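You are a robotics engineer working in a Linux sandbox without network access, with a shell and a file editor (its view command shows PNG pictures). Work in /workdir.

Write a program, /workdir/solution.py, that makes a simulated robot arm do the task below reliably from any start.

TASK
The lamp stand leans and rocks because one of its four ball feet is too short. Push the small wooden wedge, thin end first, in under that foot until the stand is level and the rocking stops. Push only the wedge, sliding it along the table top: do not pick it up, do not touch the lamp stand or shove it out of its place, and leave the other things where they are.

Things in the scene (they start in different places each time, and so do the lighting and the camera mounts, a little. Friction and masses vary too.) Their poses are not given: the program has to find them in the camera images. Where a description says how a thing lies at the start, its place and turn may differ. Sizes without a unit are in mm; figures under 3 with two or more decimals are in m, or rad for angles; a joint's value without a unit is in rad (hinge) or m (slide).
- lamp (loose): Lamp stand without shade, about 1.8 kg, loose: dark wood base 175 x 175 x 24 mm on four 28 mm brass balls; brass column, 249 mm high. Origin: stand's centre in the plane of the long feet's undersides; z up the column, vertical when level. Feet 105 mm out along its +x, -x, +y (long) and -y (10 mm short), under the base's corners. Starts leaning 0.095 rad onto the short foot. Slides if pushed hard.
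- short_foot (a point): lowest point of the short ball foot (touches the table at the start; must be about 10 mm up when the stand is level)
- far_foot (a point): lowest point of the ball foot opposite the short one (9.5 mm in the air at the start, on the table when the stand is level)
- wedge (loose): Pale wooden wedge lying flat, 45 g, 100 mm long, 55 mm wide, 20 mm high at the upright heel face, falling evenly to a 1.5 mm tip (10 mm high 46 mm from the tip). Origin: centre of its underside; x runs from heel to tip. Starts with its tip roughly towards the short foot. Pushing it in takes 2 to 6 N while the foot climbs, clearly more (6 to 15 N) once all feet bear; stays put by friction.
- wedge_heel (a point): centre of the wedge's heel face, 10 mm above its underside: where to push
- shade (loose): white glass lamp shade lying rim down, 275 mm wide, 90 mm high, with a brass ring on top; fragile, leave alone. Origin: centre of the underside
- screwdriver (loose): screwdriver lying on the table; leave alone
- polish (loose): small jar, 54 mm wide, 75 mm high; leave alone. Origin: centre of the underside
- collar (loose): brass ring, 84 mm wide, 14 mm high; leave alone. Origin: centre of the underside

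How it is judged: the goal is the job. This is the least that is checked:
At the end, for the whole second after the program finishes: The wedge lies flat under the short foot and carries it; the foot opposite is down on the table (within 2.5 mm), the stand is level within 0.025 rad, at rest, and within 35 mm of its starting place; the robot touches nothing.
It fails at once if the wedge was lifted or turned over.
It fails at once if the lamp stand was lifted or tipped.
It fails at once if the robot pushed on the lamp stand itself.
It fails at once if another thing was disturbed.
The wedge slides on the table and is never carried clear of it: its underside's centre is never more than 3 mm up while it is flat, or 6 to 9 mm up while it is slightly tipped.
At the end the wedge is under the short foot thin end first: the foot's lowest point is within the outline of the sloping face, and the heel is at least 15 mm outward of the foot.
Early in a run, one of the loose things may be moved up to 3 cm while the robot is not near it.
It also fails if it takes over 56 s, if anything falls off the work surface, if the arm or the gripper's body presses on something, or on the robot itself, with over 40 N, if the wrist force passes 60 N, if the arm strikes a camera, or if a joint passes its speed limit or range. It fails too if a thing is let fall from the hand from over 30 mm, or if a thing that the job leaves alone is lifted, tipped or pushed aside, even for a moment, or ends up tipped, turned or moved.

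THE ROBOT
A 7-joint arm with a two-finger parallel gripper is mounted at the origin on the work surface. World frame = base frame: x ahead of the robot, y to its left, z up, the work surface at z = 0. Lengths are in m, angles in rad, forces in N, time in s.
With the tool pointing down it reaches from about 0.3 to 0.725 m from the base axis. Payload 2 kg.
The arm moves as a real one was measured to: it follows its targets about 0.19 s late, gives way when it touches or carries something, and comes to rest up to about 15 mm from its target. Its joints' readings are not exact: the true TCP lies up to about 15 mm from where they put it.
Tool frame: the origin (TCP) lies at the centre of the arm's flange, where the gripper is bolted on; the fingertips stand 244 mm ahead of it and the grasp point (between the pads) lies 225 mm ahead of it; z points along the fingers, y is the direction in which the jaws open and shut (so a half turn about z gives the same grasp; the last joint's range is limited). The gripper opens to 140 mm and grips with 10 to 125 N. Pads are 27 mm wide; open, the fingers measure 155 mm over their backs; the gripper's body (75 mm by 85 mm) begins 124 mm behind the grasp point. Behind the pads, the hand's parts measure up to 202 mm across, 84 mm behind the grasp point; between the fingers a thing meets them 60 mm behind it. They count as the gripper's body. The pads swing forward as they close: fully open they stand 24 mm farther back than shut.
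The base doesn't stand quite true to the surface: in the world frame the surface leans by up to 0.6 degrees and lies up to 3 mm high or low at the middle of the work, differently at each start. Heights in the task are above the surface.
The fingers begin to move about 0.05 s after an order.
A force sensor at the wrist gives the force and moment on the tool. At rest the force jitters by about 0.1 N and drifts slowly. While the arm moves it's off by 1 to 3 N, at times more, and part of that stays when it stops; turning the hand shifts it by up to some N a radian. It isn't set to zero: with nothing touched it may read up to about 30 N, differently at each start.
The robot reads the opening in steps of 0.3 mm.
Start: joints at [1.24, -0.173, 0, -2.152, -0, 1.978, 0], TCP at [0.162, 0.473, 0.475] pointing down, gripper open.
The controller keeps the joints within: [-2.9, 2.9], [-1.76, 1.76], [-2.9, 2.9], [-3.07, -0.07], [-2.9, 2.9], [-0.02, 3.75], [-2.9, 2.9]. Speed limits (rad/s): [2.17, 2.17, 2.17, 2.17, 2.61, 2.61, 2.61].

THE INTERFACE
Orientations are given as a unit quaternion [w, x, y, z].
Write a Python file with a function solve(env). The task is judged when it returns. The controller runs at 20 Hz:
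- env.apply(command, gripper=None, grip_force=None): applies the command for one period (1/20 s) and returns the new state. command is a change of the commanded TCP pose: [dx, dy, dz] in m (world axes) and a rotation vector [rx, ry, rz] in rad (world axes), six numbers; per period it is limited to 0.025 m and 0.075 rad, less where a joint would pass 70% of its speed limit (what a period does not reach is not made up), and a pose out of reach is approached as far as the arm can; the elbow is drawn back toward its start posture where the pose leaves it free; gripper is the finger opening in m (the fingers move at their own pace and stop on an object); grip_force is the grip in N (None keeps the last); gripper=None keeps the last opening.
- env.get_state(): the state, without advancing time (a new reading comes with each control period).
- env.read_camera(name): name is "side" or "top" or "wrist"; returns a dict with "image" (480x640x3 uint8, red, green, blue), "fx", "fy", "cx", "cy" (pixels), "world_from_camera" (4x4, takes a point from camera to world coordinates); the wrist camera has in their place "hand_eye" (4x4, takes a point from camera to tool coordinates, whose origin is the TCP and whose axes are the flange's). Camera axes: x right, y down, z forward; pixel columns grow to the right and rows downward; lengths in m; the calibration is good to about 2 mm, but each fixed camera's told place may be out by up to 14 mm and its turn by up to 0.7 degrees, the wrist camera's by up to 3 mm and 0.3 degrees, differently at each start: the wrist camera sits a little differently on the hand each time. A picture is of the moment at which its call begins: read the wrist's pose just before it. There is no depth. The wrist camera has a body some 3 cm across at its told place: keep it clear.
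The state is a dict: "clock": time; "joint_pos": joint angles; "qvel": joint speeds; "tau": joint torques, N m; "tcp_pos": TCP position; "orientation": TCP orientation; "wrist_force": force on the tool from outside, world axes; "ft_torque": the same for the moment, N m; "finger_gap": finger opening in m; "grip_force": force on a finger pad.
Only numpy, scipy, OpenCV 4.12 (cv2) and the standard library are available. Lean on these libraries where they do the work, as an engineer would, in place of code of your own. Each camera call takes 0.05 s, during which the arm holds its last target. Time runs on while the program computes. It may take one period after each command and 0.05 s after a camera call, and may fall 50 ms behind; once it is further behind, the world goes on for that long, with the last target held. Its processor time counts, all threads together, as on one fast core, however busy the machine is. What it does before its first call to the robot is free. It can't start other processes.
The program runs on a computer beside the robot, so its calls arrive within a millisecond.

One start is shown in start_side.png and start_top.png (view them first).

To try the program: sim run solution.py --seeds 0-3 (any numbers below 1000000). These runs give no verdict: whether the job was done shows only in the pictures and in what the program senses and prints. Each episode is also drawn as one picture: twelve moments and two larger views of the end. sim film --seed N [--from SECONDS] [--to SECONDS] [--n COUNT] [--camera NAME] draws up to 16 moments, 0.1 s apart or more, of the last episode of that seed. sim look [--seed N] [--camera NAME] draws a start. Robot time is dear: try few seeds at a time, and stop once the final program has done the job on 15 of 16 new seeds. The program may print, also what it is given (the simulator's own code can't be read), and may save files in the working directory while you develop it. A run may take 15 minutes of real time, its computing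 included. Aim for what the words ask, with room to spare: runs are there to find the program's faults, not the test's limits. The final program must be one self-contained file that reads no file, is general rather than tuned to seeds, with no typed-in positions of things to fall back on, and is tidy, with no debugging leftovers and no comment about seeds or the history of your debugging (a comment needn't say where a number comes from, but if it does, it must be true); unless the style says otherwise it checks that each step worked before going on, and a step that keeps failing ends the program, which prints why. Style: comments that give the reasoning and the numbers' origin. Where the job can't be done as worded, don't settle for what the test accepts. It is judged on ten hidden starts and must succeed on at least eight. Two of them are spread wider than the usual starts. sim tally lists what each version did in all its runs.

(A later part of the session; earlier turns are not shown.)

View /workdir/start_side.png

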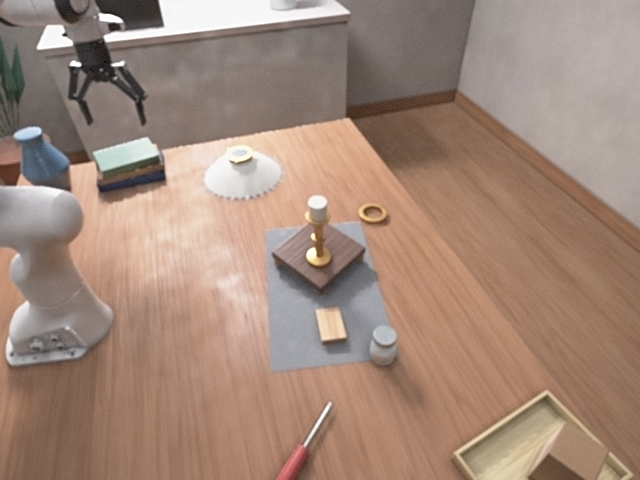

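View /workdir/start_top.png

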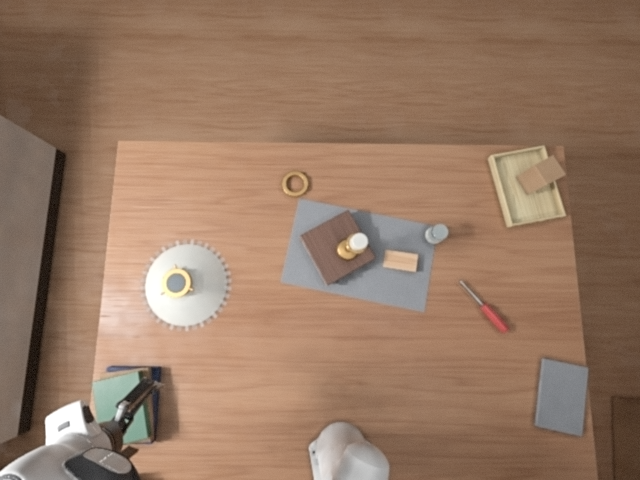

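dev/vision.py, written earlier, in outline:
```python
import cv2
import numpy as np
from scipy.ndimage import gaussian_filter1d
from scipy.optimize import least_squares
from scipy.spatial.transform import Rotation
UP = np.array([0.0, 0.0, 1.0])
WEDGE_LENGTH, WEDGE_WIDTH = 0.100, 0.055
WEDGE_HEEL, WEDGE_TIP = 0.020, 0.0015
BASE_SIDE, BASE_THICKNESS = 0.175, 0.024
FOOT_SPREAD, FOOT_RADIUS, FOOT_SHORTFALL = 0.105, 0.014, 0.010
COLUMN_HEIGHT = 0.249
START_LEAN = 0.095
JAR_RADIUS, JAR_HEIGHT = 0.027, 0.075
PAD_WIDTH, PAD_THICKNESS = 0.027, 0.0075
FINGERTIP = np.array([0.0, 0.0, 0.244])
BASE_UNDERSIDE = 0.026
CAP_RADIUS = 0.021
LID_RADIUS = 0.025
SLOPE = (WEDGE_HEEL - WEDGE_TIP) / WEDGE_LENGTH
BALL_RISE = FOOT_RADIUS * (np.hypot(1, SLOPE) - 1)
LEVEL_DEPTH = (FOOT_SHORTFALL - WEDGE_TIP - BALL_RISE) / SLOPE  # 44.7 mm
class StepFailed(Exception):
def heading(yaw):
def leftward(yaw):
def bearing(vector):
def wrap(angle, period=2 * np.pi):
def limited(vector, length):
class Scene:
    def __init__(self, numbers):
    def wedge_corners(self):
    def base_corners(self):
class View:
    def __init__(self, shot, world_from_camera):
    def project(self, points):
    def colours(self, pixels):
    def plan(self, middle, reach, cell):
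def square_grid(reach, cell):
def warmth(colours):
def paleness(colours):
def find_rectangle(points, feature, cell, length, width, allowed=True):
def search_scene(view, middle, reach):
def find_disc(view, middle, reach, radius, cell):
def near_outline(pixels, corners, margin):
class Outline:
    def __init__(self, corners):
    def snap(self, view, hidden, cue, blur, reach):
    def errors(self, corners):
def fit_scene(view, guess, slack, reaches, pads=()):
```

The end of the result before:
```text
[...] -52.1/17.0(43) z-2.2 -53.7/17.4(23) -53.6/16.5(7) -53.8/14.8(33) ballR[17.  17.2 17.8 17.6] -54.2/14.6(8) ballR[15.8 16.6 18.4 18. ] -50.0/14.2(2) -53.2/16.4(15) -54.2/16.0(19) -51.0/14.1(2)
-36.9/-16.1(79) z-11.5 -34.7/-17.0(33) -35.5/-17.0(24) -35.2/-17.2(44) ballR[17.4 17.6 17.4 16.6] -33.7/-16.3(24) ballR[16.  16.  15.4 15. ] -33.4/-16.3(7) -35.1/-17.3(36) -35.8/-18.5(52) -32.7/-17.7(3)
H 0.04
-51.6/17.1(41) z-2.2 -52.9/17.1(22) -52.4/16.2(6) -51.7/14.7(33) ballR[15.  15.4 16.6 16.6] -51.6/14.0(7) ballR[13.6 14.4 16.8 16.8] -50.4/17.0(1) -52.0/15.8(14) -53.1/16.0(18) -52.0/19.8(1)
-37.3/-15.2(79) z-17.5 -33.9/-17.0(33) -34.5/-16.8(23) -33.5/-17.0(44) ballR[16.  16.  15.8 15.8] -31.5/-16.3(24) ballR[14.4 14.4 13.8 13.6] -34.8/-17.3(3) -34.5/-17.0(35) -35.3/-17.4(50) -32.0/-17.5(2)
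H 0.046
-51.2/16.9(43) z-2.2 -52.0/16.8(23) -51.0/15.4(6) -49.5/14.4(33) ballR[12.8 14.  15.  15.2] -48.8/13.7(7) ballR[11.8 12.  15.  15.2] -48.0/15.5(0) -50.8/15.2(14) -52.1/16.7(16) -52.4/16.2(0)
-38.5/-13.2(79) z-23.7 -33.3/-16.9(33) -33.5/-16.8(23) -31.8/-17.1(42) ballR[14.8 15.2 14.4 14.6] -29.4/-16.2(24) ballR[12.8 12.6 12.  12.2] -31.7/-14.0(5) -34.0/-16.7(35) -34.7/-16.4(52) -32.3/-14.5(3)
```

```bash
cd /workdir/dev; sed -i 's/^BASE_UNDERSIDE = .*/BASE_UNDERSIDE = 0.030\nCOLUMN_OFFSET = 0.025  # from the base'"'"'s centre towards the short foot/; s/^CAP_RADIUS = .*/CAP_RADIUS = 0.020  # white cap on top of the column/; s/^LID_RADIUS = .*/LID_RADIUS = 0.0215  # grey lid of the jar/' vision.py
cat > motion.py <<'E'


# ------------------------------------------------------------------- motion

PERIOD = 0.05
ARM_LAG = 0.19


def pointing_down(yaw):
    """Hand upright, jaws across `yaw`, wrist camera on the side facing `yaw`."""
    return Rotation.from_euler("ZY", [yaw, np.pi])


def pad_setback(gap):
    """How far the pads stand back from shut: an arc, 24 mm at 140 mm open."""
    return 0.024 * (gap / 0.140) ** 2


class Arm:
    """Steers the point between the (shut) fingertips, with the hand upright.

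    The arm stops several mm short of its targets, so the error that remains
    after allowing for its lag is integrated into a trim on the command.
    Poses are arrays of x, y, z and yaw.
    """

    def __init__(self, env):
        self.env = env
        self.forces = deque(maxlen=5)
        self.read(env.get_state())
        self.gap = self.state["finger_gap"]
        self.goal = self.pose.copy()
        self.trim = np.zeros(4)
        self.goals = deque([(self.clock, self.goal)], maxlen=10)
        self.sent = (self.state["tcp_pos"], self.rotation)

    def read(self, state):
        self.state, self.clock = state, state["clock"]
        self.rotation = Rotation.from_quat(state["orientation"], scalar_first=True)
        self.tip = state["tcp_pos"] + self.rotation.apply(FINGERTIP)
        self.pose = self.make_pose(self.tip, bearing(self.rotation.apply([-1, 0, 0])))
        self.forces.append(state["wrist_force"])
        self.force = np.median(self.forces, axis=0)

    @staticmethod
    def make_pose(point, yaw):
        """The last joint is at mid-range with the camera facing the robot's base;
        counting yaw from there keeps every turn clear of that joint's stops."""
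        inward = bearing(point) + np.pi
        return np.r_[point, inward + wrap(yaw - inward)]

    def step(self, goal):
        times, goals = zip(*self.goals)
        due = np.array([np.interp(self.clock - ARM_LAG, times, g) for g in np.transpose(goals)])
        # The dead band (0.4 mm, 0.004 rad) stops hunting against joint friction;
        # the gain gives a time constant of three lags, which doesn't overshoot.
        scale = np.array([1, 1, 1, 10])
        error = np.clip(due - self.pose, -0.005 * scale, 0.005 * scale)
        error -= np.clip(error, -0.0004 * scale, 0.0004 * scale)
        if np.linalg.norm((goal - due)[:3]) < 0.015:  # fast moves would wind it up
            self.trim = np.clip(self.trim + 0.09 * error, -0.025 * scale, 0.025 * scale)
        self.goal = goal.copy()
        self.goals.append((self.clock, self.goal))
        command = goal + self.trim
        rotation = pointing_down(command[3])
        tcp = command[:3] - rotation.apply(FINGERTIP)
        change = np.r_[tcp - self.sent[0], (rotation * self.sent[1].inv()).as_rotvec()]
        self.sent = (tcp, rotation)
        self.read(self.env.apply(change, gripper=self.gap, grip_force=10))

    def hold(self, seconds):
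        for _ in range(round(seconds / PERIOD)):
            self.step(self.goal)

    def move(self, point, yaw=None, speed=0.2, guard=np.inf):
        """Straight move at mean `speed`; False if stopped by over `guard` newtons."""
        start, free = self.goal, self.force
        way = self.make_pose(point, start[3] if yaw is None else yaw) - start
        seconds = max(np.linalg.norm(way[:3]) / speed, abs(way[3]) / 0.9, 0.4)
        for u in np.linspace(0, 1, round(seconds / PERIOD) + 1)[1:]:
            self.step(start + u * u * (3 - 2 * u) * way)
            if np.linalg.norm(self.force - free) > guard:
                return False
        return True

    def settle(self):
        self.hold(0.3)
        for _ in range(30):
            if np.linalg.norm(self.goal[:3] - self.tip) < 0.0015:
                return
            self.hold(PERIOD)
        if np.linalg.norm(self.goal[:3] - self.tip) > 0.008:
            raise StepFailed("the arm does not reach its target")

    def wrist_view(self):
        self.read(self.env.get_state())
        tool = np.eye(4)
        tool[:3, :3], tool[:3, 3] = self.rotation.as_matrix(), self.state["tcp_pos"]
        shot = self.env.read_camera("wrist")
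        return View(shot, tool @ shot["hand_eye"])

    def pads(self):
        """Corners of the two fingers' last 70 mm, which may hide the wedge."""
        gap = self.state["finger_gap"]
        box = np.array([(x, y, -z - pad_setback(gap))
                        for x in (-PAD_WIDTH / 2, PAD_WIDTH / 2)
                        for y in (gap / 2, gap / 2 + PAD_THICKNESS) for z in (0, 0.07)])
        return [self.tip + self.rotation.apply(box * [1, side, 1]) for side in (1, -1)]


# ------------------------------------------------------------------ the job

SURVEY_HEIGHT = 0.33  # fingertips 80 mm above the column
HOVER_HEIGHT = 0.11  # clear of the jar, even with the arm 15 mm off
HOP_HEIGHT = 0.035  # clear of the wedge
WORK_HEIGHT = 0.007  # off the table, yet well down on the 20 mm heel
OPEN_GAP = 0.140
PUSH_GAP = 0.026  # two contacts keep the wedge straight; 7 mm of heel spare each side
STRADDLE_GAP = WEDGE_WIDTH + 0.020
TURN_GAP = WEDGE_WIDTH + 0.003  # the pads push the wedge's sides but cannot grip it
STANDOFF = 0.010  # between pads and heel on the way down
AIM_TOLERANCE = 0.008  # a miss this small is steered out during the push
LEVEL_TOLERANCE = 0.010  # 1 mm at the short foot
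TIME_LIMIT = 56.0


class Job:
    def __init__(self, env):
        self.env = env
        self.arm = Arm(env)
        self.scene = None
        self.survey_pose = None

    def look(self, drift=0.005):
        """Update the scene, taken to be within about `drift`; False if not seen."""
        slack = drift * np.array([1, 1, 10, 0.3, 0.3, 1, 0.3])
        reaches = (14, 6, 3) if drift > 0.003 else (6, 3)
        scene, on_wedge, on_base = fit_scene(
            self.arm.wrist_view(), self.scene, slack, reaches, self.arm.pads())
        # The base is out of the picture until the wedge comes near it.
        seen = on_wedge >= 25 and (on_base >= 12 or scene.depth < 0)
        if seen:
            self.scene = scene
        return seen

    def must_look(self, drift=0.005):
        if not any(self.look(drift) for _ in range(3)):
            raise StepFailed("the wedge is not where it was last seen")

    def go_above_stand(self):
        """Put the wrist camera over the column, going by the top camera."""
        shot = self.env.read_camera("top")
        # The search covers all of the table that is in reach ahead of the robot.
        scene = search_scene(View(shot, shot["world_from_camera"]), np.array([0.55, 0, 0]), 0.45)
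        # The camera is 67 mm ahead of the fingers; this high up the arm reaches 0.65 m.
        point = limited(scene.stand - (COLUMN_OFFSET + 0.067) * heading(scene.stand_yaw), 0.65)
        self.scene, self.survey_pose = scene, (point + SURVEY_HEIGHT * UP, scene.stand_yaw)
        self.arm.move(np.r_[self.arm.goal[:2], SURVEY_HEIGHT])

    def survey(self):
        """Find everything afresh from above; return the column's apparent lean."""
        self.arm.move(*self.survey_pose, speed=0.25)
        self.arm.settle()
        view = self.arm.wrist_view()
        guess = search_scene(view, self.scene.stand, 0.2)
        slack = np.array([0.01, 0.01, 0.1, 0.01, 0.01, 0.1, 0.005])
        scene, on_wedge, on_base = fit_scene(view, guess, slack, (10, 5, 3))
        if on_wedge < 12 or on_base < 40:
            raise StepFailed("the outlines of wedge and stand do not fit the picture")
        self.scene = scene
        return self.column_lean(view)

    def column_lean(self, view):
        """Lean towards the short foot, from where the cap stands over the base."""
        scene, axis = self.scene, heading(self.scene.stand_yaw)
        top = scene.base_corners()[1::2].mean(0)
        rise = COLUMN_HEIGHT - BASE_UNDERSIDE - BASE_THICKNESS
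        upright = top - COLUMN_OFFSET * axis + rise * UP
        rim, cap = find_disc(view, upright, 0.03, CAP_RADIUS, 0.0004)
        if rim < 0.4:
            raise StepFailed("the column's cap is not to be seen")
        return (upright - cap) @ axis / rise

    def hover(self):
        self.arm.gap = OPEN_GAP
        self.arm.move(self.scene.heel + HOVER_HEIGHT * UP, self.scene.wedge_yaw)
        self.arm.settle()
        self.must_look(0.015)

    def lower(self, place, gap):
        """Bring the fingertips down at `place(scene)`, re-aiming just above the wedge."""
        arm = self.arm
        arm.gap = gap
        arm.move(np.r_[place(self.scene)[:2], arm.goal[2]], self.scene.wedge_yaw, 0.08)
        for _ in range(40):
            if abs(arm.state["finger_gap"] - gap) > 0.003:
                arm.hold(PERIOD)
        if not arm.move(place(self.scene) + HOP_HEIGHT * UP, speed=0.08, guard=8):
            raise StepFailed("the fingers met something on the way down")
        arm.settle()
        self.must_look()
        arm.move(place(self.scene) + HOP_HEIGHT * UP, self.scene.wedge_yaw)
        down = place(self.scene) + (WORK_HEIGHT - pad_setback(min(gap, TURN_GAP))) * UP
        if not arm.move(down, speed=0.025, guard=5):
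            raise StepFailed("the fingers met something next to the wedge")
        arm.settle()
        self.must_look()

    def rise(self, height):
        self.arm.move(np.r_[self.arm.goal[:2], self.scene.table + height], speed=0.1)

    def aim_wedge(self):
        """Turn the wedge on the table, with a pad loosely on each side of its heel."""
        arm = self.arm
        self.lower(lambda s: s.heel + (PAD_WIDTH / 2 + 0.003) * s.ahead, STRADDLE_GAP)
        for gap in np.linspace(STRADDLE_GAP, TURN_GAP, 8):
            arm.gap = gap
            arm.hold(PERIOD)
        self.must_look()
        deadline = arm.clock + 6
        while abs(self.scene.miss) > 0.003 and arm.clock < deadline:
            error = self.scene.miss / np.linalg.norm(self.scene.foot - arm.tip)
            for _ in range(2):
                arm.step(arm.goal + [0, 0, 0, np.clip(2 * error, -0.35, 0.35) * PERIOD])
            self.must_look(0.003)
        arm.gap = STRADDLE_GAP
        arm.hold(0.3)
        self.rise(HOP_HEIGHT)
        arm.hold(0.3)
        self.must_look()
        if abs(self.scene.miss) > AIM_TOLERANCE:
            raise StepFailed("the wedge would not turn towards the short foot")

    def push_wedge(self):
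        """Push the heel towards the foot until all four feet bear."""
        arm = self.arm
        self.lower(lambda s: s.heel - (PAD_WIDTH / 2 + STANDOFF) * s.ahead, PUSH_GAP)
        free = arm.force
        while True:
            scene = self.scene
            course = bearing(scene.foot - scene.heel)
            load = (free - arm.force) @ heading(course)
            to_go = LEVEL_DEPTH - scene.depth
            if to_go < -0.005 or load > 16 or arm.clock > 45:
                break
            speed = np.clip(0.9 * to_go, 0.005, 0.025)
            for _ in range(2):
                turn = np.clip(2 * wrap(course - arm.goal[3]), -0.1, 0.1)
                climb = scene.table + WORK_HEIGHT - arm.goal[2]
                arm.step(arm.goal + np.r_[speed * heading(course) + climb * UP, turn] * PERIOD)
            self.must_look(0.003)

    def withdraw(self):
        arm = self.arm
        arm.move(arm.goal[:3] - 0.02 * heading(arm.goal[3]), speed=0.04)
        arm.hold(0.3)
        self.must_look()
        self.rise(HOVER_HEIGHT)


def solve(env):
    job = Job(env)
    job.go_above_stand()
    l0 = job.survey()
    job.hover()
    if abs(job.scene.miss) > AIM_TOLERANCE:
        job.aim_wedge()
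    job.push_wedge()
    job.withdraw()
    job.arm.move(*job.survey_pose)
    job.arm.settle()
    view = job.arm.wrist_view()
    job.scene, a, b = fit_scene(view, job.scene, np.array([0.01, 0.01, 0.1, 0.01, 0.01, 0.1, 0.005]), (14, 6, 3))
    print(l0, job.column_lean(view), a, b)
E
cat > hook.py <<'E'


# ---- dev logging
import pickle as _pk
_L=dict(st=[],fit=[],cam=[])
_fit=fit_scene; _solve=solve
def fit_scene(view,*a,**k):
    r=_fit(view,*a,**k); _L['fit'].append((len(_L['cam'])-1,r[0].numbers,r[1],r[2])); return r
class _E:
    def __init__(s,e): s.e=e
    def get_state(s): return s.e.get_state()
    def apply(s,c,**k):
        r=s.e.apply(c,**k); _L['st'].append((r,c)); return r
    def read_camera(s,n):
        st=s.e.get_state(); c=s.e.read_camera(n); _L['cam'].append((n,st,c)); return c
def solve(env):
    try: _solve(_E(env))
    finally: _pk.dump(_L,open('dev/last.pkl','wb'))
E
cat > run.sh <<'E'
#!/bin/bash
cd /workdir; cat ${SRC:-solution.py} dev/hook.py $EXTRA > dev/logged.py
for s in "$@"; do sim run dev/logged.py --seeds $s; mv dev/last.pkl dev/log_$s.pkl; done
E
cat > show.py <<'E'
import sys,pickle; sys.path.insert(0,'/workdir')
from solution import *
L=pickle.load(open(f'/workdir/dev/log_{sys.argv[1]}.pkl','rb')); k=int(sys.argv[2]) if len(sys.argv)>2 else 1
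T=np.array([s['clock'] for s,c in L['st']]);F=np.array([s['wrist_force'] for s,c in L['st']]); F0=None
for n,(i,x,a,b) in enumerate(L['fit']):
    s=L['cam'][i][1]; sc=Scene(x); R=Rotation.from_quat(s['orientation'],scalar_first=True); tip=s['tcp_pos']+R.apply(FINGERTIP); d=(tip-sc.heel)*1e3
    f=F[(T<=s['clock']+.001)&(T>s['clock']-.3)]; f=f[-3:].mean(0) if len(f) else s['wrist_force']
    if n<=2:F0=f
    f=F0-f
    if n%k==0 or n<4 or n>len(L['fit'])-5: print(f"{i:3d} t{s['clock']:5.2f} dep{sc.depth*1e3:6.1f} miss{sc.miss*1e3:5.1f} n{a:3d},{b:3d} tab{sc.table*1e3:5.1f} st {x[3]*1e3:.1f} {x[4]*1e3:.1f} {np.degrees(x[5]):.1f} hand {d@sc.ahead:5.1f} {d@sc.left:4.1f} {d[2]:4.1f} {np.degrees(wrap(bearing(R.apply([-1,0,0]))-sc.wedge_yaw)):4.1f} g{s['finger_gap']*1e3:.0f} F {f@sc.ahead:4.1f} {f@sc.left:4.1f} {-f[2]:4.1f}")
E
(echo "from collections import deque"; echo; cat vision.py motion.py) > ../solution.py; chmod +x run.sh; ./run.sh 3; python3 show.py 3
```

```text
seed 3: stopped at 50.04 s: the program stopped with an error, or used up its computing time (50.04 s, 0.34 s of it while the program computed)
  peaks (forces smoothed over 0.04 s; joint_speed as a share of its limit): {'wrist_N': 5.45, 'joint_speed': 0.32}
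  printed:
    Traceback (most recent call last):
      File "/workdir/dev/logged.py", line 569, in solve
        finally: _pk.dump(_L,open('dev/last.pkl','wb'))
                 ~~~~~~~~^^^^^^^^^^^^^^^^^^^^^^^^^^^^^^
    OSError: [Errno 27] File too large
    0.09506863068201553 0.005468468765419528 18 74
seed 3 drawn, picture: /workdir/pics/film_4_3.png
1 run
Traceback (most recent call last):
  File "/workdir/dev/show.py", line 3, in <module>
    L=pickle.load(open(f'/workdir/dev/log_{sys.argv[1]}.pkl','rb')); k=int(sys.argv[2]) if len(sys.argv)>2 else 1
_pickle.UnpicklingError: pickle data was truncated
```

```bash
cd /workdir/dev; ls -la log_3.pkl; python3 - <<'E'
s=open('hook.py').read()
s=s.replace("_L['cam'].append((n,st,c)); return c","k=len(_L['cam']); keep=k<6 or k%8==0 or st['tcp_pos'][2]>.3; _L['cam'].append((n,st,c if keep else None)); return c")
open('hook.py','w').write(s)
# salvage the truncated log
import pickle
u=pickle._Unpickler(open('log_3.pkl','rb'))
try:u.load()
except Exception as e: print(type(e))
m=[v for v in u.memo.values()]
lists=[v for v in m if isinstance(v,list)]
cams=[v for v in m if isinstance(v,tuple) and len(v)==3 and isinstance(v[0],str) and v[0] in('top','wrist')]
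print([len(l) for l in lists],len(cams))
pickle.dump(dict(st=lists[0],fit=[f for f in lists[1] if f[0]<len(cams)],cam=cams),open('log_3s.pkl','wb'))
from vision import *
for f in lists[1][len(cams)::3]: s=Scene(f[1]); print(f[0],round(s.depth*1e3,1),round(s.miss*1e3,1),(f[1]*1e3).round(1),f[2:])
for s,c in lists[0][300::10]: print(round(s['clock'],2),s['wrist_force'].round(1),(s['tcp_pos']*1e3).round(1))
E
python3 show.py 3s
```

View /workdir/pics/film_4_3.png

```text
-rw-r--r-- 1 agent agent 67108864 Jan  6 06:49 log_3.pkl
<class 'EOFError'>
[809, 184, 0] 72
73 40.6 0.4 [ 4.4070e+02  1.7100e+01  1.6304e+03  4.4850e+02  1.3110e+02  1.4867e+03
 -1.1000e+00] (48, 82)
76 41.4 0.4 [ 4.4060e+02  1.7900e+01  1.6305e+03  4.4850e+02  1.3110e+02  1.4872e+03
 -1.2000e+00] (48, 83)
79 42.1 0.3 [ 4.4050e+02  1.8700e+01  1.6317e+03  4.4850e+02  1.3110e+02  1.4868e+03
 -1.3000e+00] (47, 84)
82 43.0 0.2 [ 4.4030e+02  1.9500e+01  1.6303e+03  4.4850e+02  1.3110e+02  1.4873e+03
 -1.4000e+00] (47, 84)
85 43.8 0.1 [ 4.4010e+02  2.0500e+01  1.6296e+03  4.4850e+02  1.3130e+02  1.4865e+03
 -1.5000e+00] (46, 86)
88 44.0 0.1 [ 4.3950e+02  2.2700e+01  1.6271e+03  4.4830e+02  1.3330e+02  1.4823e+03
 -1.6000e+00] (46, 87)
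91 43.9 0.1 [ 4.3930e+02  2.4700e+01  1.6265e+03  4.4840e+02  1.3530e+02  1.4797e+03
 -1.6000e+00] (46, 87)
94 44.0 0.1 [ 4.3950e+02  2.6400e+01  1.6261e+03  4.4860e+02  1.3700e+02  1.4802e+03
 -1.6000e+00] (45, 86)
97 44.0 0.2 [ 4.3980e+02  2.8100e+01  1.6260e+03  4.4880e+02  1.3870e+02  1.4797e+03
 -1.6000e+00] (46, 86)
100 44.0 0.1 [ 4.4000e+02  2.9700e+01  1.6241e+03  4.4900e+02  1.4030e+02  1.4805e+03
 -1.5000e+00] (46, 86)
103 44.0 0.1 [ 4.4010e+02  3.1300e+01  1.6231e+03  4.4920e+02  1.4180e+02  1.4806e+03
 -1.4000e+00] (45, 86)
106 44.0 0.0 [ 4.4020e+02  3.2700e+01  1.6225e+03  4.4930e+02  1.4330e+02  1.4806e+03
 -1.4000e+00] (45, 85)
109 44.0 0.1 [ 4.4020e+02  3.4300e+01  1.6215e+03  4.4940e+02  1.4480e+02  1.4799e+03
 -1.4000e+00] (46, 85)
112 44.0 0.1 [ 4.4020e+02  3.5800e+01  1.6193e+03  4.4950e+02  1.4630e+02  1.4791e+03
 -1.4000e+00] (46, 86)
115 44.0 0.2 [ 4.4020e+02  3.7200e+01  1.6183e+03  4.4950e+02  1.4780e+02  1.4783e+03
 -1.4000e+00] (46, 86)
118 44.0 0.2 [ 4.4020e+02  3.8700e+01  1.6180e+03  4.4960e+02  1.4930e+02  1.4774e+03
 -1.4000e+00] (46, 86)
121 44.0 0.2 [ 4.4020e+02  4.0200e+01  1.6166e+03  4.4970e+02  1.5070e+02  1.4766e+03
 -1.5000e+00] (46, 86)
124 43.9 0.2 [ 4.4020e+02  4.1600e+01  1.6163e+03  4.4970e+02  1.5220e+02  1.4756e+03
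 -1.5000e+00] (46, 86)
127 43.9 0.1 [ 4.402e+02  4.320e+01  1.615e+03  4.498e+02  1.537e+02  1.475e+03
 -1.500e+00] (45, 86)
130 44.0 0.2 [ 4.4010e+02  4.4700e+01  1.6144e+03  4.4990e+02  1.5520e+02  1.4740e+03
 -1.6000e+00] (46, 86)
133 44.0 0.1 [ 4.4010e+02  4.6200e+01  1.6161e+03  4.5000e+02  1.5660e+02  1.4735e+03
 -1.3000e+00] (45, 85)
136 44.0 0.0 [ 4.4010e+02  4.7600e+01  1.6162e+03  4.5000e+02  1.5810e+02  1.4728e+03
 -1.3000e+00] (45, 85)
139 44.0 0.0 [ 4.4010e+02  4.9200e+01  1.6161e+03  4.5010e+02  1.5970e+02  1.4715e+03
 -1.4000e+00] (45, 85)
142 43.9 0.0 [ 4.4010e+02  5.0600e+01  1.6146e+03  4.5020e+02  1.6120e+02  1.4708e+03
 -1.3000e+00] (46, 85)
145 44.0 0.0 [ 4.4000e+02  5.2300e+01  1.6144e+03  4.5030e+02  1.6270e+02  1.4700e+03
 -1.3000e+00] (45, 85)
148 44.0 0.0 [ 4.4000e+02  5.3700e+01  1.6131e+03  4.5040e+02  1.6420e+02  1.4692e+03
 -1.3000e+00] (45, 85)
151 44.0 -0.0 [ 4.4000e+02  5.5200e+01  1.6126e+03  4.5040e+02  1.6570e+02  1.4685e+03
 -1.3000e+00] (45, 86)
154 44.1 0.0 [ 4.3990e+02  5.6800e+01  1.6110e+03  4.5050e+02  1.6710e+02  1.4671e+03
 -1.2000e+00] (45, 85)
157 44.0 0.1 [ 4.3990e+02  5.8200e+01  1.6101e+03  4.5060e+02  1.6870e+02  1.4659e+03
 -1.2000e+00] (44, 86)
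160 44.1 0.0 [ 4.3990e+02  5.9800e+01  1.6102e+03  4.5070e+02  1.7010e+02  1.4650e+03
 -1.3000e+00] (45, 85)
163 44.1 0.0 [ 4.3990e+02  6.1300e+01  1.6099e+03  4.5080e+02  1.7160e+02  1.4645e+03
 -1.3000e+00] (45, 86)
166 44.0 0.0 [ 4.3990e+02  6.2800e+01  1.6082e+03  4.5090e+02  1.7310e+02  1.4636e+03
 -1.3000e+00] (45, 86)
169 44.1 -0.0 [ 4.3990e+02  6.4300e+01  1.6081e+03  4.5100e+02  1.7460e+02  1.4628e+03
 -1.3000e+00] (45, 86)
172 44.1 0.0 [ 4.3980e+02  6.5800e+01  1.6073e+03  4.5100e+02  1.7610e+02  1.4614e+03
 -1.4000e+00] (45, 86)
175 44.0 0.1 [ 4.3990e+02  6.7200e+01  1.6056e+03  4.5110e+02  1.7760e+02  1.4608e+03
 -1.3000e+00] (45, 86)
178 44.0 0.1 [ 4.3990e+02  6.8800e+01  1.6042e+03  4.5130e+02  1.7910e+02  1.4597e+03
 -1.3000e+00] (45, 86)
181 44.1 0.0 [ 4.3990e+02  7.0200e+01  1.6039e+03  4.5130e+02  1.8050e+02  1.4593e+03
 -1.3000e+00] (45, 86)
184 44.7 -0.3 [ 444.1   61.5 1594.2  456.8  171.  1451.    -7.7] (18, 74)
16.24 [ 6.5 -1.4  0.4] [ 458.6 -111.5  244.7]
16.74 [ 6.1 -2.   0.5] [ 458.5 -111.5  271.1]
17.29 [ 7.  -0.8 -0.3] [ 453.8 -119.1  279. ]
17.79 [ 6.1 -0.9  0.4] [ 449.8 -151.2  281.7]
18.29 [ 6.5 -1.   0.6] [ 453.3 -151.6  277.9]
18.84 [ 6.  -1.1  0.2] [ 455.9 -150.   277.2]
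19.34 [ 6.1 -1.5  0.5] [ 456.  -149.8  276.8]
19.84 [ 6.7 -1.4  0.5] [ 455.2 -149.1  264.6]
20.34 [ 5.3 -1.1  0. ] [ 458.9 -150.7  247.2]
20.94 [ 6.1 -1.1  0.6] [ 461.9 -151.   246.8]
21.69 [ 6.1 -1.1  0.9] [ 464.7 -141.4  246.6]
22.44 [ 5.9 -1.3  0.4] [ 463.4 -128.1  243.7]
23.19 [ 6.3 -1.   0.1] [ 460.3 -114.6  246.8]
23.94 [ 6.  -0.6  0.7] [ 458.6 -101.8  247.8]
24.69 [ 6.2 -4.   0.7] [457.3 -93.9 248.6]
25.44 [ 6.1 -2.7  0.1] [456.1 -76.8 248.1]
26.19 [ 6.  -2.3 -0.5] [454.8 -63.8 248.1]
26.94 [ 6.3 -2.3 -0.7] [454.  -54.  248.2]
27.69 [ 5.8 -2.8 -1. ] [453.8 -48.5 248.5]
28.44 [ 6.1 -3.  -1.1] [453.8 -45.8 248.8]
29.19 [ 6.1 -3.4 -1.7] [453.7 -44.3 248.6]
29.94 [ 6.7 -4.2 -1.7] [453.6 -43.  248.5]
30.69 [ 6.3 -5.  -2.4] [453.3 -41.1 248.3]
31.44 [ 6.  -5.1 -2.7] [452.7 -37.4 248.3]
32.19 [ 5.5 -4.8 -2.7] [452.9 -34.5 248.4]
32.94 [ 5.7 -5.4 -3. ] [453.1 -31.8 248.5]
33.69 [ 5.7 -4.4 -3.6] [453.1 -29.2 248.6]
34.44 [ 5.5 -4.8 -3.3] [453.  -26.7 248.7]
35.19 [ 5.8 -5.1 -3.8] [452.9 -24.1 248.8]
35.94 [ 5.8 -4.8 -2.9] [452.8 -21.6 248.9]
36.69 [ 5.5 -4.6 -3.9] [452.7 -19.1 248.9]
37.44 [ 6.  -5.1 -3.3] [452.5 -16.5 248.9]
38.19 [ 5.7 -5.2 -3.6] [452.4 -14.1 249.2]
38.94 [ 5.4 -5.1 -3.7] [452.4 -11.5 249.2]
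39.69 [ 5.5 -4.8 -3.1] [452.3  -8.9 249.3]
40.44 [ 5.8 -5.  -3.6] [452.1  -6.4 249.3]
41.19 [ 5.6 -5.  -3.3] [452.   -3.8 249.3]
41.94 [ 5.6 -4.8 -3.2] [451.9  -1.4 249.3]
42.69 [ 5.3 -4.6 -3.4] [451.8   1.2 249.3]
43.44 [ 5.6 -5.3 -3.4] [451.8   3.7 249.3]
44.19 [ 5.4 -4.6 -3.5] [451.7   6.3 249.3]
44.94 [ 5.3 -4.9 -3.6] [451.6   8.8 249.3]
45.54 [ 6.  -1.7  0.3] [452.    9.4 251.8]
46.09 [ 5.1 -0.5 -0.3] [451.4  -2.8 254.2]
46.59 [ 5.9 -0.8 -1.4] [450.7  -4.9 272.9]
47.09 [ 6.2 -1.6  0.7] [449.   -5.2 343.7]
47.59 [ 6.  -3.3 -1.5] [447.4  -3.9 392.8]
48.09 [ 3.8 -1.5  0.7] [439.6  19.8 540.6]
48.59 [ 5.7 -0.8  0.3] [437.7  27.6 579. ]
49.09 [ 5.8 -1.2  0.2] [438.8  31.1 576.6]
49.59 [ 6.  -1.4  0.3] [439.1  32.5 575.8]
  1 t 5.11 dep -54.8 miss 16.7 n 36, 97 tab -7.1 st 454.1 121.8 84.8 hand 164.3 20.8 336.9 -2.1 g140 F  0.0  0.0 -0.0
  2 t 7.04 dep -54.1 miss 18.1 n 69, 28 tab -2.6 st 447.3 127.3 85.0 hand  -6.0 -4.5 105.5 -1.5 g140 F  0.0  0.0 -0.0
  3 t10.19 dep -53.4 miss 17.5 n 88, 31 tab -1.9 st 447.5 129.2 85.0 hand  14.6  1.2 33.4 -0.4 g75 F  0.0  0.0 -0.0
  4 t13.74 dep -53.3 miss 17.3 n101, 24 tab -1.6 st 447.3 129.9 85.0 hand  15.1 -1.2  0.5 -0.4 g75 F  0.3  0.2 -0.2
  5 t14.19 dep -53.3 miss 17.3 n 80, 23 tab -2.0 st 447.3 129.9 85.1 hand  15.2 -1.2  0.9 -0.4 g60 F  0.2  0.1 -0.3
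  6 t14.34 dep -53.3 miss 17.3 n 80, 24 tab -1.9 st 447.3 130.0 85.1 hand  15.1 -1.2  0.8 -0.4 g58 F  0.1  0.2 -0.3
  7 t14.49 dep -53.3 miss 17.5 n 79, 22 tab -2.0 st 447.2 130.0 85.1 hand  15.4 -1.4  0.9  0.5 g58 F  0.1  0.3 -0.3
  8 t14.64 dep -53.4 miss 17.5 n 79, 23 tab -2.1 st 447.1 130.1 85.1 hand  15.5 -1.5  1.2  1.7 g58 F  0.4 -0.1 -0.2
  9 t14.79 dep -53.4 miss 17.0 n 79, 25 tab -2.1 st 447.3 130.0 85.2 hand  15.6 -1.6  1.5  3.0 g58 F  0.2 -0.5 -0.2
 10 t14.94 dep -53.9 miss 15.9 n 79, 24 tab -2.0 st 447.5 130.1 85.2 hand  15.7 -1.3  1.7  4.1 g58 F  0.4 -0.3 -0.1
 11 t15.09 dep -54.1 miss 14.9 n 79, 24 tab -2.0 st 447.5 130.1 85.2 hand  15.8 -1.0  1.9  5.1 g58 F  0.7 -0.4 -0.2
 12 t15.24 dep -54.4 miss 12.3 n 79, 25 tab -2.0 st 447.5 130.1 85.2 hand  15.8 -1.0  2.1  5.5 g58 F  0.7  0.0  0.0
 13 t15.39 dep -54.8 miss  9.0 n 80, 24 tab -2.0 st 447.6 130.1 85.2 hand  15.8 -1.0  2.2  5.5 g58 F  0.4  0.2 -0.0
 14 t15.54 dep -55.0 miss  5.8 n 80, 26 tab -2.1 st 447.7 130.2 85.2 hand  15.8 -1.0  2.3  5.5 g58 F  0.5  0.6 -0.4
 15 t15.69 dep -55.1 miss  3.3 n 80, 24 tab -2.1 st 447.8 130.2 85.2 hand  15.8 -1.0  2.4  5.5 g58 F  0.5  0.9 -0.2
 16 t15.84 dep -55.2 miss  1.5 n 80, 24 tab -2.1 st 447.8 130.3 85.2 hand  15.8 -1.0  2.4  5.5 g58 F  0.6  0.9 -0.2
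 17 t16.89 dep -55.7 miss  1.3 n 86, 35 tab -2.1 st 447.3 130.0 85.3 hand  14.8 -5.7 37.2  5.9 g75 F -0.2  0.4  0.1
 18 t18.64 dep -51.9 miss -0.9 n 91,  2 tab -2.3 st 449.2 126.0 85.3 hand -23.7  0.4 35.7  0.3 g26 F  0.7  0.5 -0.0
 19 t20.69 dep -51.2 miss -1.0 n104,  0 tab -3.0 st 449.2 126.0 85.3 hand -24.0 -0.1  5.6  0.2 g26 F  0.5  0.2 -0.2
 20 t20.84 dep -51.3 miss -1.1 n104,  0 tab -2.8 st 449.2 126.0 85.3 hand -24.1 -0.5  5.6  0.1 g26 F  0.7  0.0 -0.2
 21 t20.99 dep -51.3 miss -1.0 n104,  0 tab -2.7 st 449.2 126.0 85.3 hand -23.1 -1.0  5.6  0.2 g26 F  0.4  0.2  0.0
 22 t21.14 dep -51.3 miss -1.0 n103,  0 tab -2.8 st 449.2 126.0 85.3 hand -21.1 -1.8  5.6  0.1 g26 F  0.4  0.0 -0.1
 23 t21.29 dep -51.3 miss -1.0 n 95,  0 tab -2.6 st 449.2 126.0 85.3 hand -19.1 -2.7  5.5 -0.0 g26 F  0.3  0.0  0.2
 24 t21.44 dep -51.2 miss -0.8 n 94,  0 tab -2.8 st 449.2 126.0 85.3 hand -17.2 -3.6  5.6 -0.0 g26 F  0.5 -0.0  0.3
 25 t21.59 dep -51.2 miss -0.9 n 94,  0 tab -2.5 st 449.2 126.0 85.3 hand -15.2 -4.4  5.3 -0.1 g26 F  0.5 -0.2  0.0
 26 t21.74 dep -52.9 miss -1.8 n 89,  3 tab -2.5 st 449.9 127.8 85.3 hand -12.9 -4.7  5.0 -0.2 g26 F  0.5  0.3  0.3
 27 t21.89 dep -50.7 miss -1.6 n 93,  4 tab -2.4 st 450.1 127.9 85.3 hand -12.7 -4.6  4.0  0.1 g26 F  0.7  0.5  0.3
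 28 t22.04 dep -47.8 miss -1.7 n 92,  4 tab -2.5 st 450.3 127.8 85.3 hand -12.7 -4.6  3.3  0.2 g26 F  0.5  0.5 -0.2
 29 t22.19 dep -44.4 miss -1.9 n 94,  4 tab -2.4 st 450.4 127.7 85.4 hand -12.7 -4.6  2.3  0.2 g26 F  0.8  0.3 -0.2
 30 t22.34 dep -41.1 miss -1.5 n 95,  4 tab -2.4 st 450.1 127.4 85.3 hand -12.7 -4.5  2.0  0.2 g26 F  0.2 -0.0  0.4
 31 t22.49 dep -38.0 miss -0.3 n 95,  5 tab -2.5 st 448.8 127.4 85.3 hand -12.8 -4.5  2.3  0.2 g26 F  0.1 -0.2  0.3
 32 t22.64 dep -38.0 miss  1.0 n 94, 10 tab -2.5 st 447.3 130.3 85.3 hand -12.8 -4.4  3.0  0.2 g26 F  0.6  0.1  0.2
 33 t22.79 dep -35.2 miss  0.9 n 94, 15 tab -2.6 st 447.2 130.1 85.3 hand -12.8 -4.3  3.9  0.1 g26 F  0.4  0.7  0.1
 34 t22.94 dep -32.5 miss  0.9 n 91, 18 tab -2.4 st 447.2 130.0 85.3 hand -12.7 -4.3  4.5  0.2 g26 F  0.3  0.3  0.2
 35 t23.09 dep -29.9 miss  0.5 n 91, 20 tab -2.5 st 447.3 130.1 85.3 hand -12.7 -4.3  5.1  0.2 g26 F  0.5  0.7  0.1
 36 t23.24 dep -27.3 miss  0.1 n 91, 24 tab -2.4 st 447.4 130.0 85.3 hand -12.7 -4.2  5.4  0.2 g26 F  0.2  0.5 -0.3
 37 t23.39 dep -24.5 miss -0.1 n 91, 28 tab -2.5 st 447.3 129.9 85.3 hand -12.7 -4.1  5.7  0.2 g26 F  0.7  0.8 -0.1
 38 t23.54 dep -22.0 miss -0.2 n 91, 31 tab -2.5 st 447.2 129.9 85.3 hand -12.7 -4.0  6.0  0.1 g26 F  0.6  0.6 -0.2
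 39 t23.69 dep -21.2 miss  1.1 n 91, 28 tab -2.5 st 445.6 131.6 85.3 hand -12.7 -4.1  6.1  0.1 g26 F  0.5  0.3 -0.3
 40 t23.84 dep -18.4 miss  0.8 n 87, 29 tab -2.4 st 445.6 131.4 85.4 hand -12.7 -4.0  6.2  0.1 g26 F  0.2  0.1 -0.2
 41 t23.99 dep -15.7 miss  0.6 n 85, 32 tab -2.4 st 445.6 131.3 85.5 hand -12.7 -4.0  6.3  0.1 g26 F  0.1  0.1  0.1
 42 t24.14 dep -13.0 miss  0.1 n 82, 37 tab -2.4 st 445.8 131.1 85.6 hand -12.7 -4.0  6.4  0.1 g26 F  0.4  0.2 -0.2
 43 t24.29 dep -10.3 miss -0.2 n 82, 40 tab -2.3 st 446.0 131.0 85.6 hand -12.7 -4.1  6.3  0.2 g26 F  0.4  0.0 -0.2
 44 t24.44 dep  -9.7 miss -0.1 n 82, 40 tab -2.3 st 445.9 131.1 85.7 hand -12.8 -4.1  6.5  0.1 g26 F  1.5 -0.1 -0.1
 45 t24.59 dep  -9.5 miss -0.0 n 82, 42 tab -2.4 st 446.0 131.2 85.7 hand -12.6 -4.1  6.9  0.0 g26 F  2.7 -0.2  0.1
 46 t24.74 dep  -8.0 miss  0.4 n 81, 42 tab -2.3 st 446.0 131.3 85.7 hand -12.7 -4.1  7.0  0.1 g26 F  3.3  0.0  0.2
 47 t24.89 dep  -4.3 miss  0.6 n 78, 45 tab -2.1 st 446.1 131.3 85.7 hand -12.7 -4.1  6.8  0.2 g26 F  2.7  0.1 -0.4
 48 t25.04 dep   0.3 miss  0.6 n 75, 45 tab -2.0 st 446.4 131.3 85.7 hand -12.7 -4.1  6.4  0.2 g26 F  1.6  0.3 -0.2
 49 t25.19 dep   4.4 miss  0.4 n 74, 45 tab -1.8 st 446.8 131.2 85.5 hand -13.0 -4.1  6.1  0.1 g26 F  1.6  0.4 -0.1
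 50 t25.34 dep   7.2 miss  0.1 n 73, 46 tab -1.7 st 447.0 131.1 85.4 hand -12.9 -4.1  5.9  0.2 g26 F  1.9  0.4 -0.3
 51 t25.49 dep   9.7 miss -0.2 n 72, 48 tab -1.6 st 447.2 131.1 85.4 hand -12.9 -4.1  5.7  0.2 g26 F  2.2  0.2 -0.4
 52 t25.64 dep  12.6 miss -0.3 n 70, 50 tab -1.4 st 447.4 131.0 85.3 hand -13.1 -4.1  5.5  0.2 g26 F  2.2  0.3 -0.5
 53 t25.79 dep  15.0 miss -0.4 n 68, 53 tab -1.6 st 447.5 131.0 85.3 hand -12.9 -4.0  5.7  0.2 g26 F  1.8  0.3 -0.4
 54 t25.94 dep  17.7 miss -0.5 n 66, 55 tab -1.5 st 447.7 130.9 85.3 hand -12.9 -4.1  5.6  0.2 g26 F  2.0  0.2 -0.4
 55 t26.09 dep  20.5 miss -0.7 n 64, 59 tab -1.7 st 447.8 130.9 85.3 hand -12.9 -4.1  5.8  0.2 g26 F  1.8  0.1 -1.3
 56 t26.24 dep  23.0 miss -0.7 n 62, 62 tab -1.7 st 447.9 130.8 85.3 hand -12.8 -4.1  5.9  0.2 g26 F  1.3 -0.0 -1.1
 57 t26.39 dep  25.5 miss -0.7 n 60, 64 tab -1.7 st 448.1 130.8 85.3 hand -12.9 -4.1  5.9  0.2 g26 F  1.8  0.3 -1.0
 58 t26.54 dep  27.6 miss -0.6 n 59, 66 tab -1.6 st 448.2 130.8 85.2 hand -12.9 -4.1  5.8  0.2 g26 F  1.6  0.4 -0.9
 59 t26.69 dep  29.5 miss -0.6 n 57, 69 tab -1.7 st 448.2 130.8 85.2 hand -12.9 -4.0  5.9  0.1 g26 F  1.4  0.3 -0.9
 60 t26.84 dep  31.2 miss -0.6 n 56, 71 tab -1.6 st 448.3 130.7 85.2 hand -12.9 -4.1  5.9  0.2 g26 F  1.7  0.3 -1.0
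 61 t26.99 dep  32.7 miss -0.5 n 55, 72 tab -1.5 st 448.4 130.7 85.2 hand -13.0 -4.1  5.8  0.2 g26 F  1.7  0.5 -1.0
 62 t27.14 dep  33.9 miss -0.4 n 53, 74 tab -1.4 st 448.4 130.8 85.3 hand -13.0 -4.1  5.8  0.2 g26 F  1.8  0.3 -1.1
 63 t27.29 dep  35.1 miss -0.3 n 53, 74 tab -1.3 st 448.4 130.9 85.2 hand -13.1 -4.1  5.7  0.2 g26 F  1.6  0.1 -1.2
 64 t27.44 dep  35.9 miss -0.2 n 53, 76 tab -1.4 st 448.4 130.9 85.2 hand -13.0 -4.1  5.8  0.1 g26 F  1.5 -0.0 -1.2
 65 t27.59 dep  36.8 miss -0.1 n 51, 77 tab -1.3 st 448.5 131.0 85.2 hand -13.0 -4.1  5.8  0.1 g26 F  1.8 -0.0 -1.7
 66 t27.74 dep  37.7 miss  0.2 n 51, 79 tab -1.3 st 448.4 131.0 85.2 hand -13.1 -4.1  5.9  0.2 g26 F  1.9  0.1 -1.6
 67 t27.89 dep  38.2 miss  0.3 n 50, 79 tab -1.3 st 448.4 131.0 85.2 hand -12.9 -4.2  5.9  0.2 g26 F  1.9  0.1 -1.4
 68 t28.04 dep  38.8 miss  0.3 n 50, 80 tab -1.2 st 448.5 131.0 85.2 hand -12.8 -4.1  6.0  0.2 g26 F  2.0 -0.1 -1.2
 69 t28.19 dep  39.3 miss  0.4 n 49, 81 tab -1.1 st 448.5 131.1 85.2 hand -12.8 -4.2  5.9  0.2 g26 F  2.0  0.0 -1.3
 70 t28.34 dep  39.8 miss  0.4 n 49, 81 tab -1.1 st 448.5 131.1 85.2 hand -13.0 -4.2  6.0  0.2 g26 F  2.1  0.0 -1.2
 71 t28.49 dep  40.1 miss  0.5 n 49, 81 tab -1.1 st 448.5 131.1 85.2 hand -13.1 -4.1  6.0  0.2 g26 F  2.2  0.1 -1.4
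```

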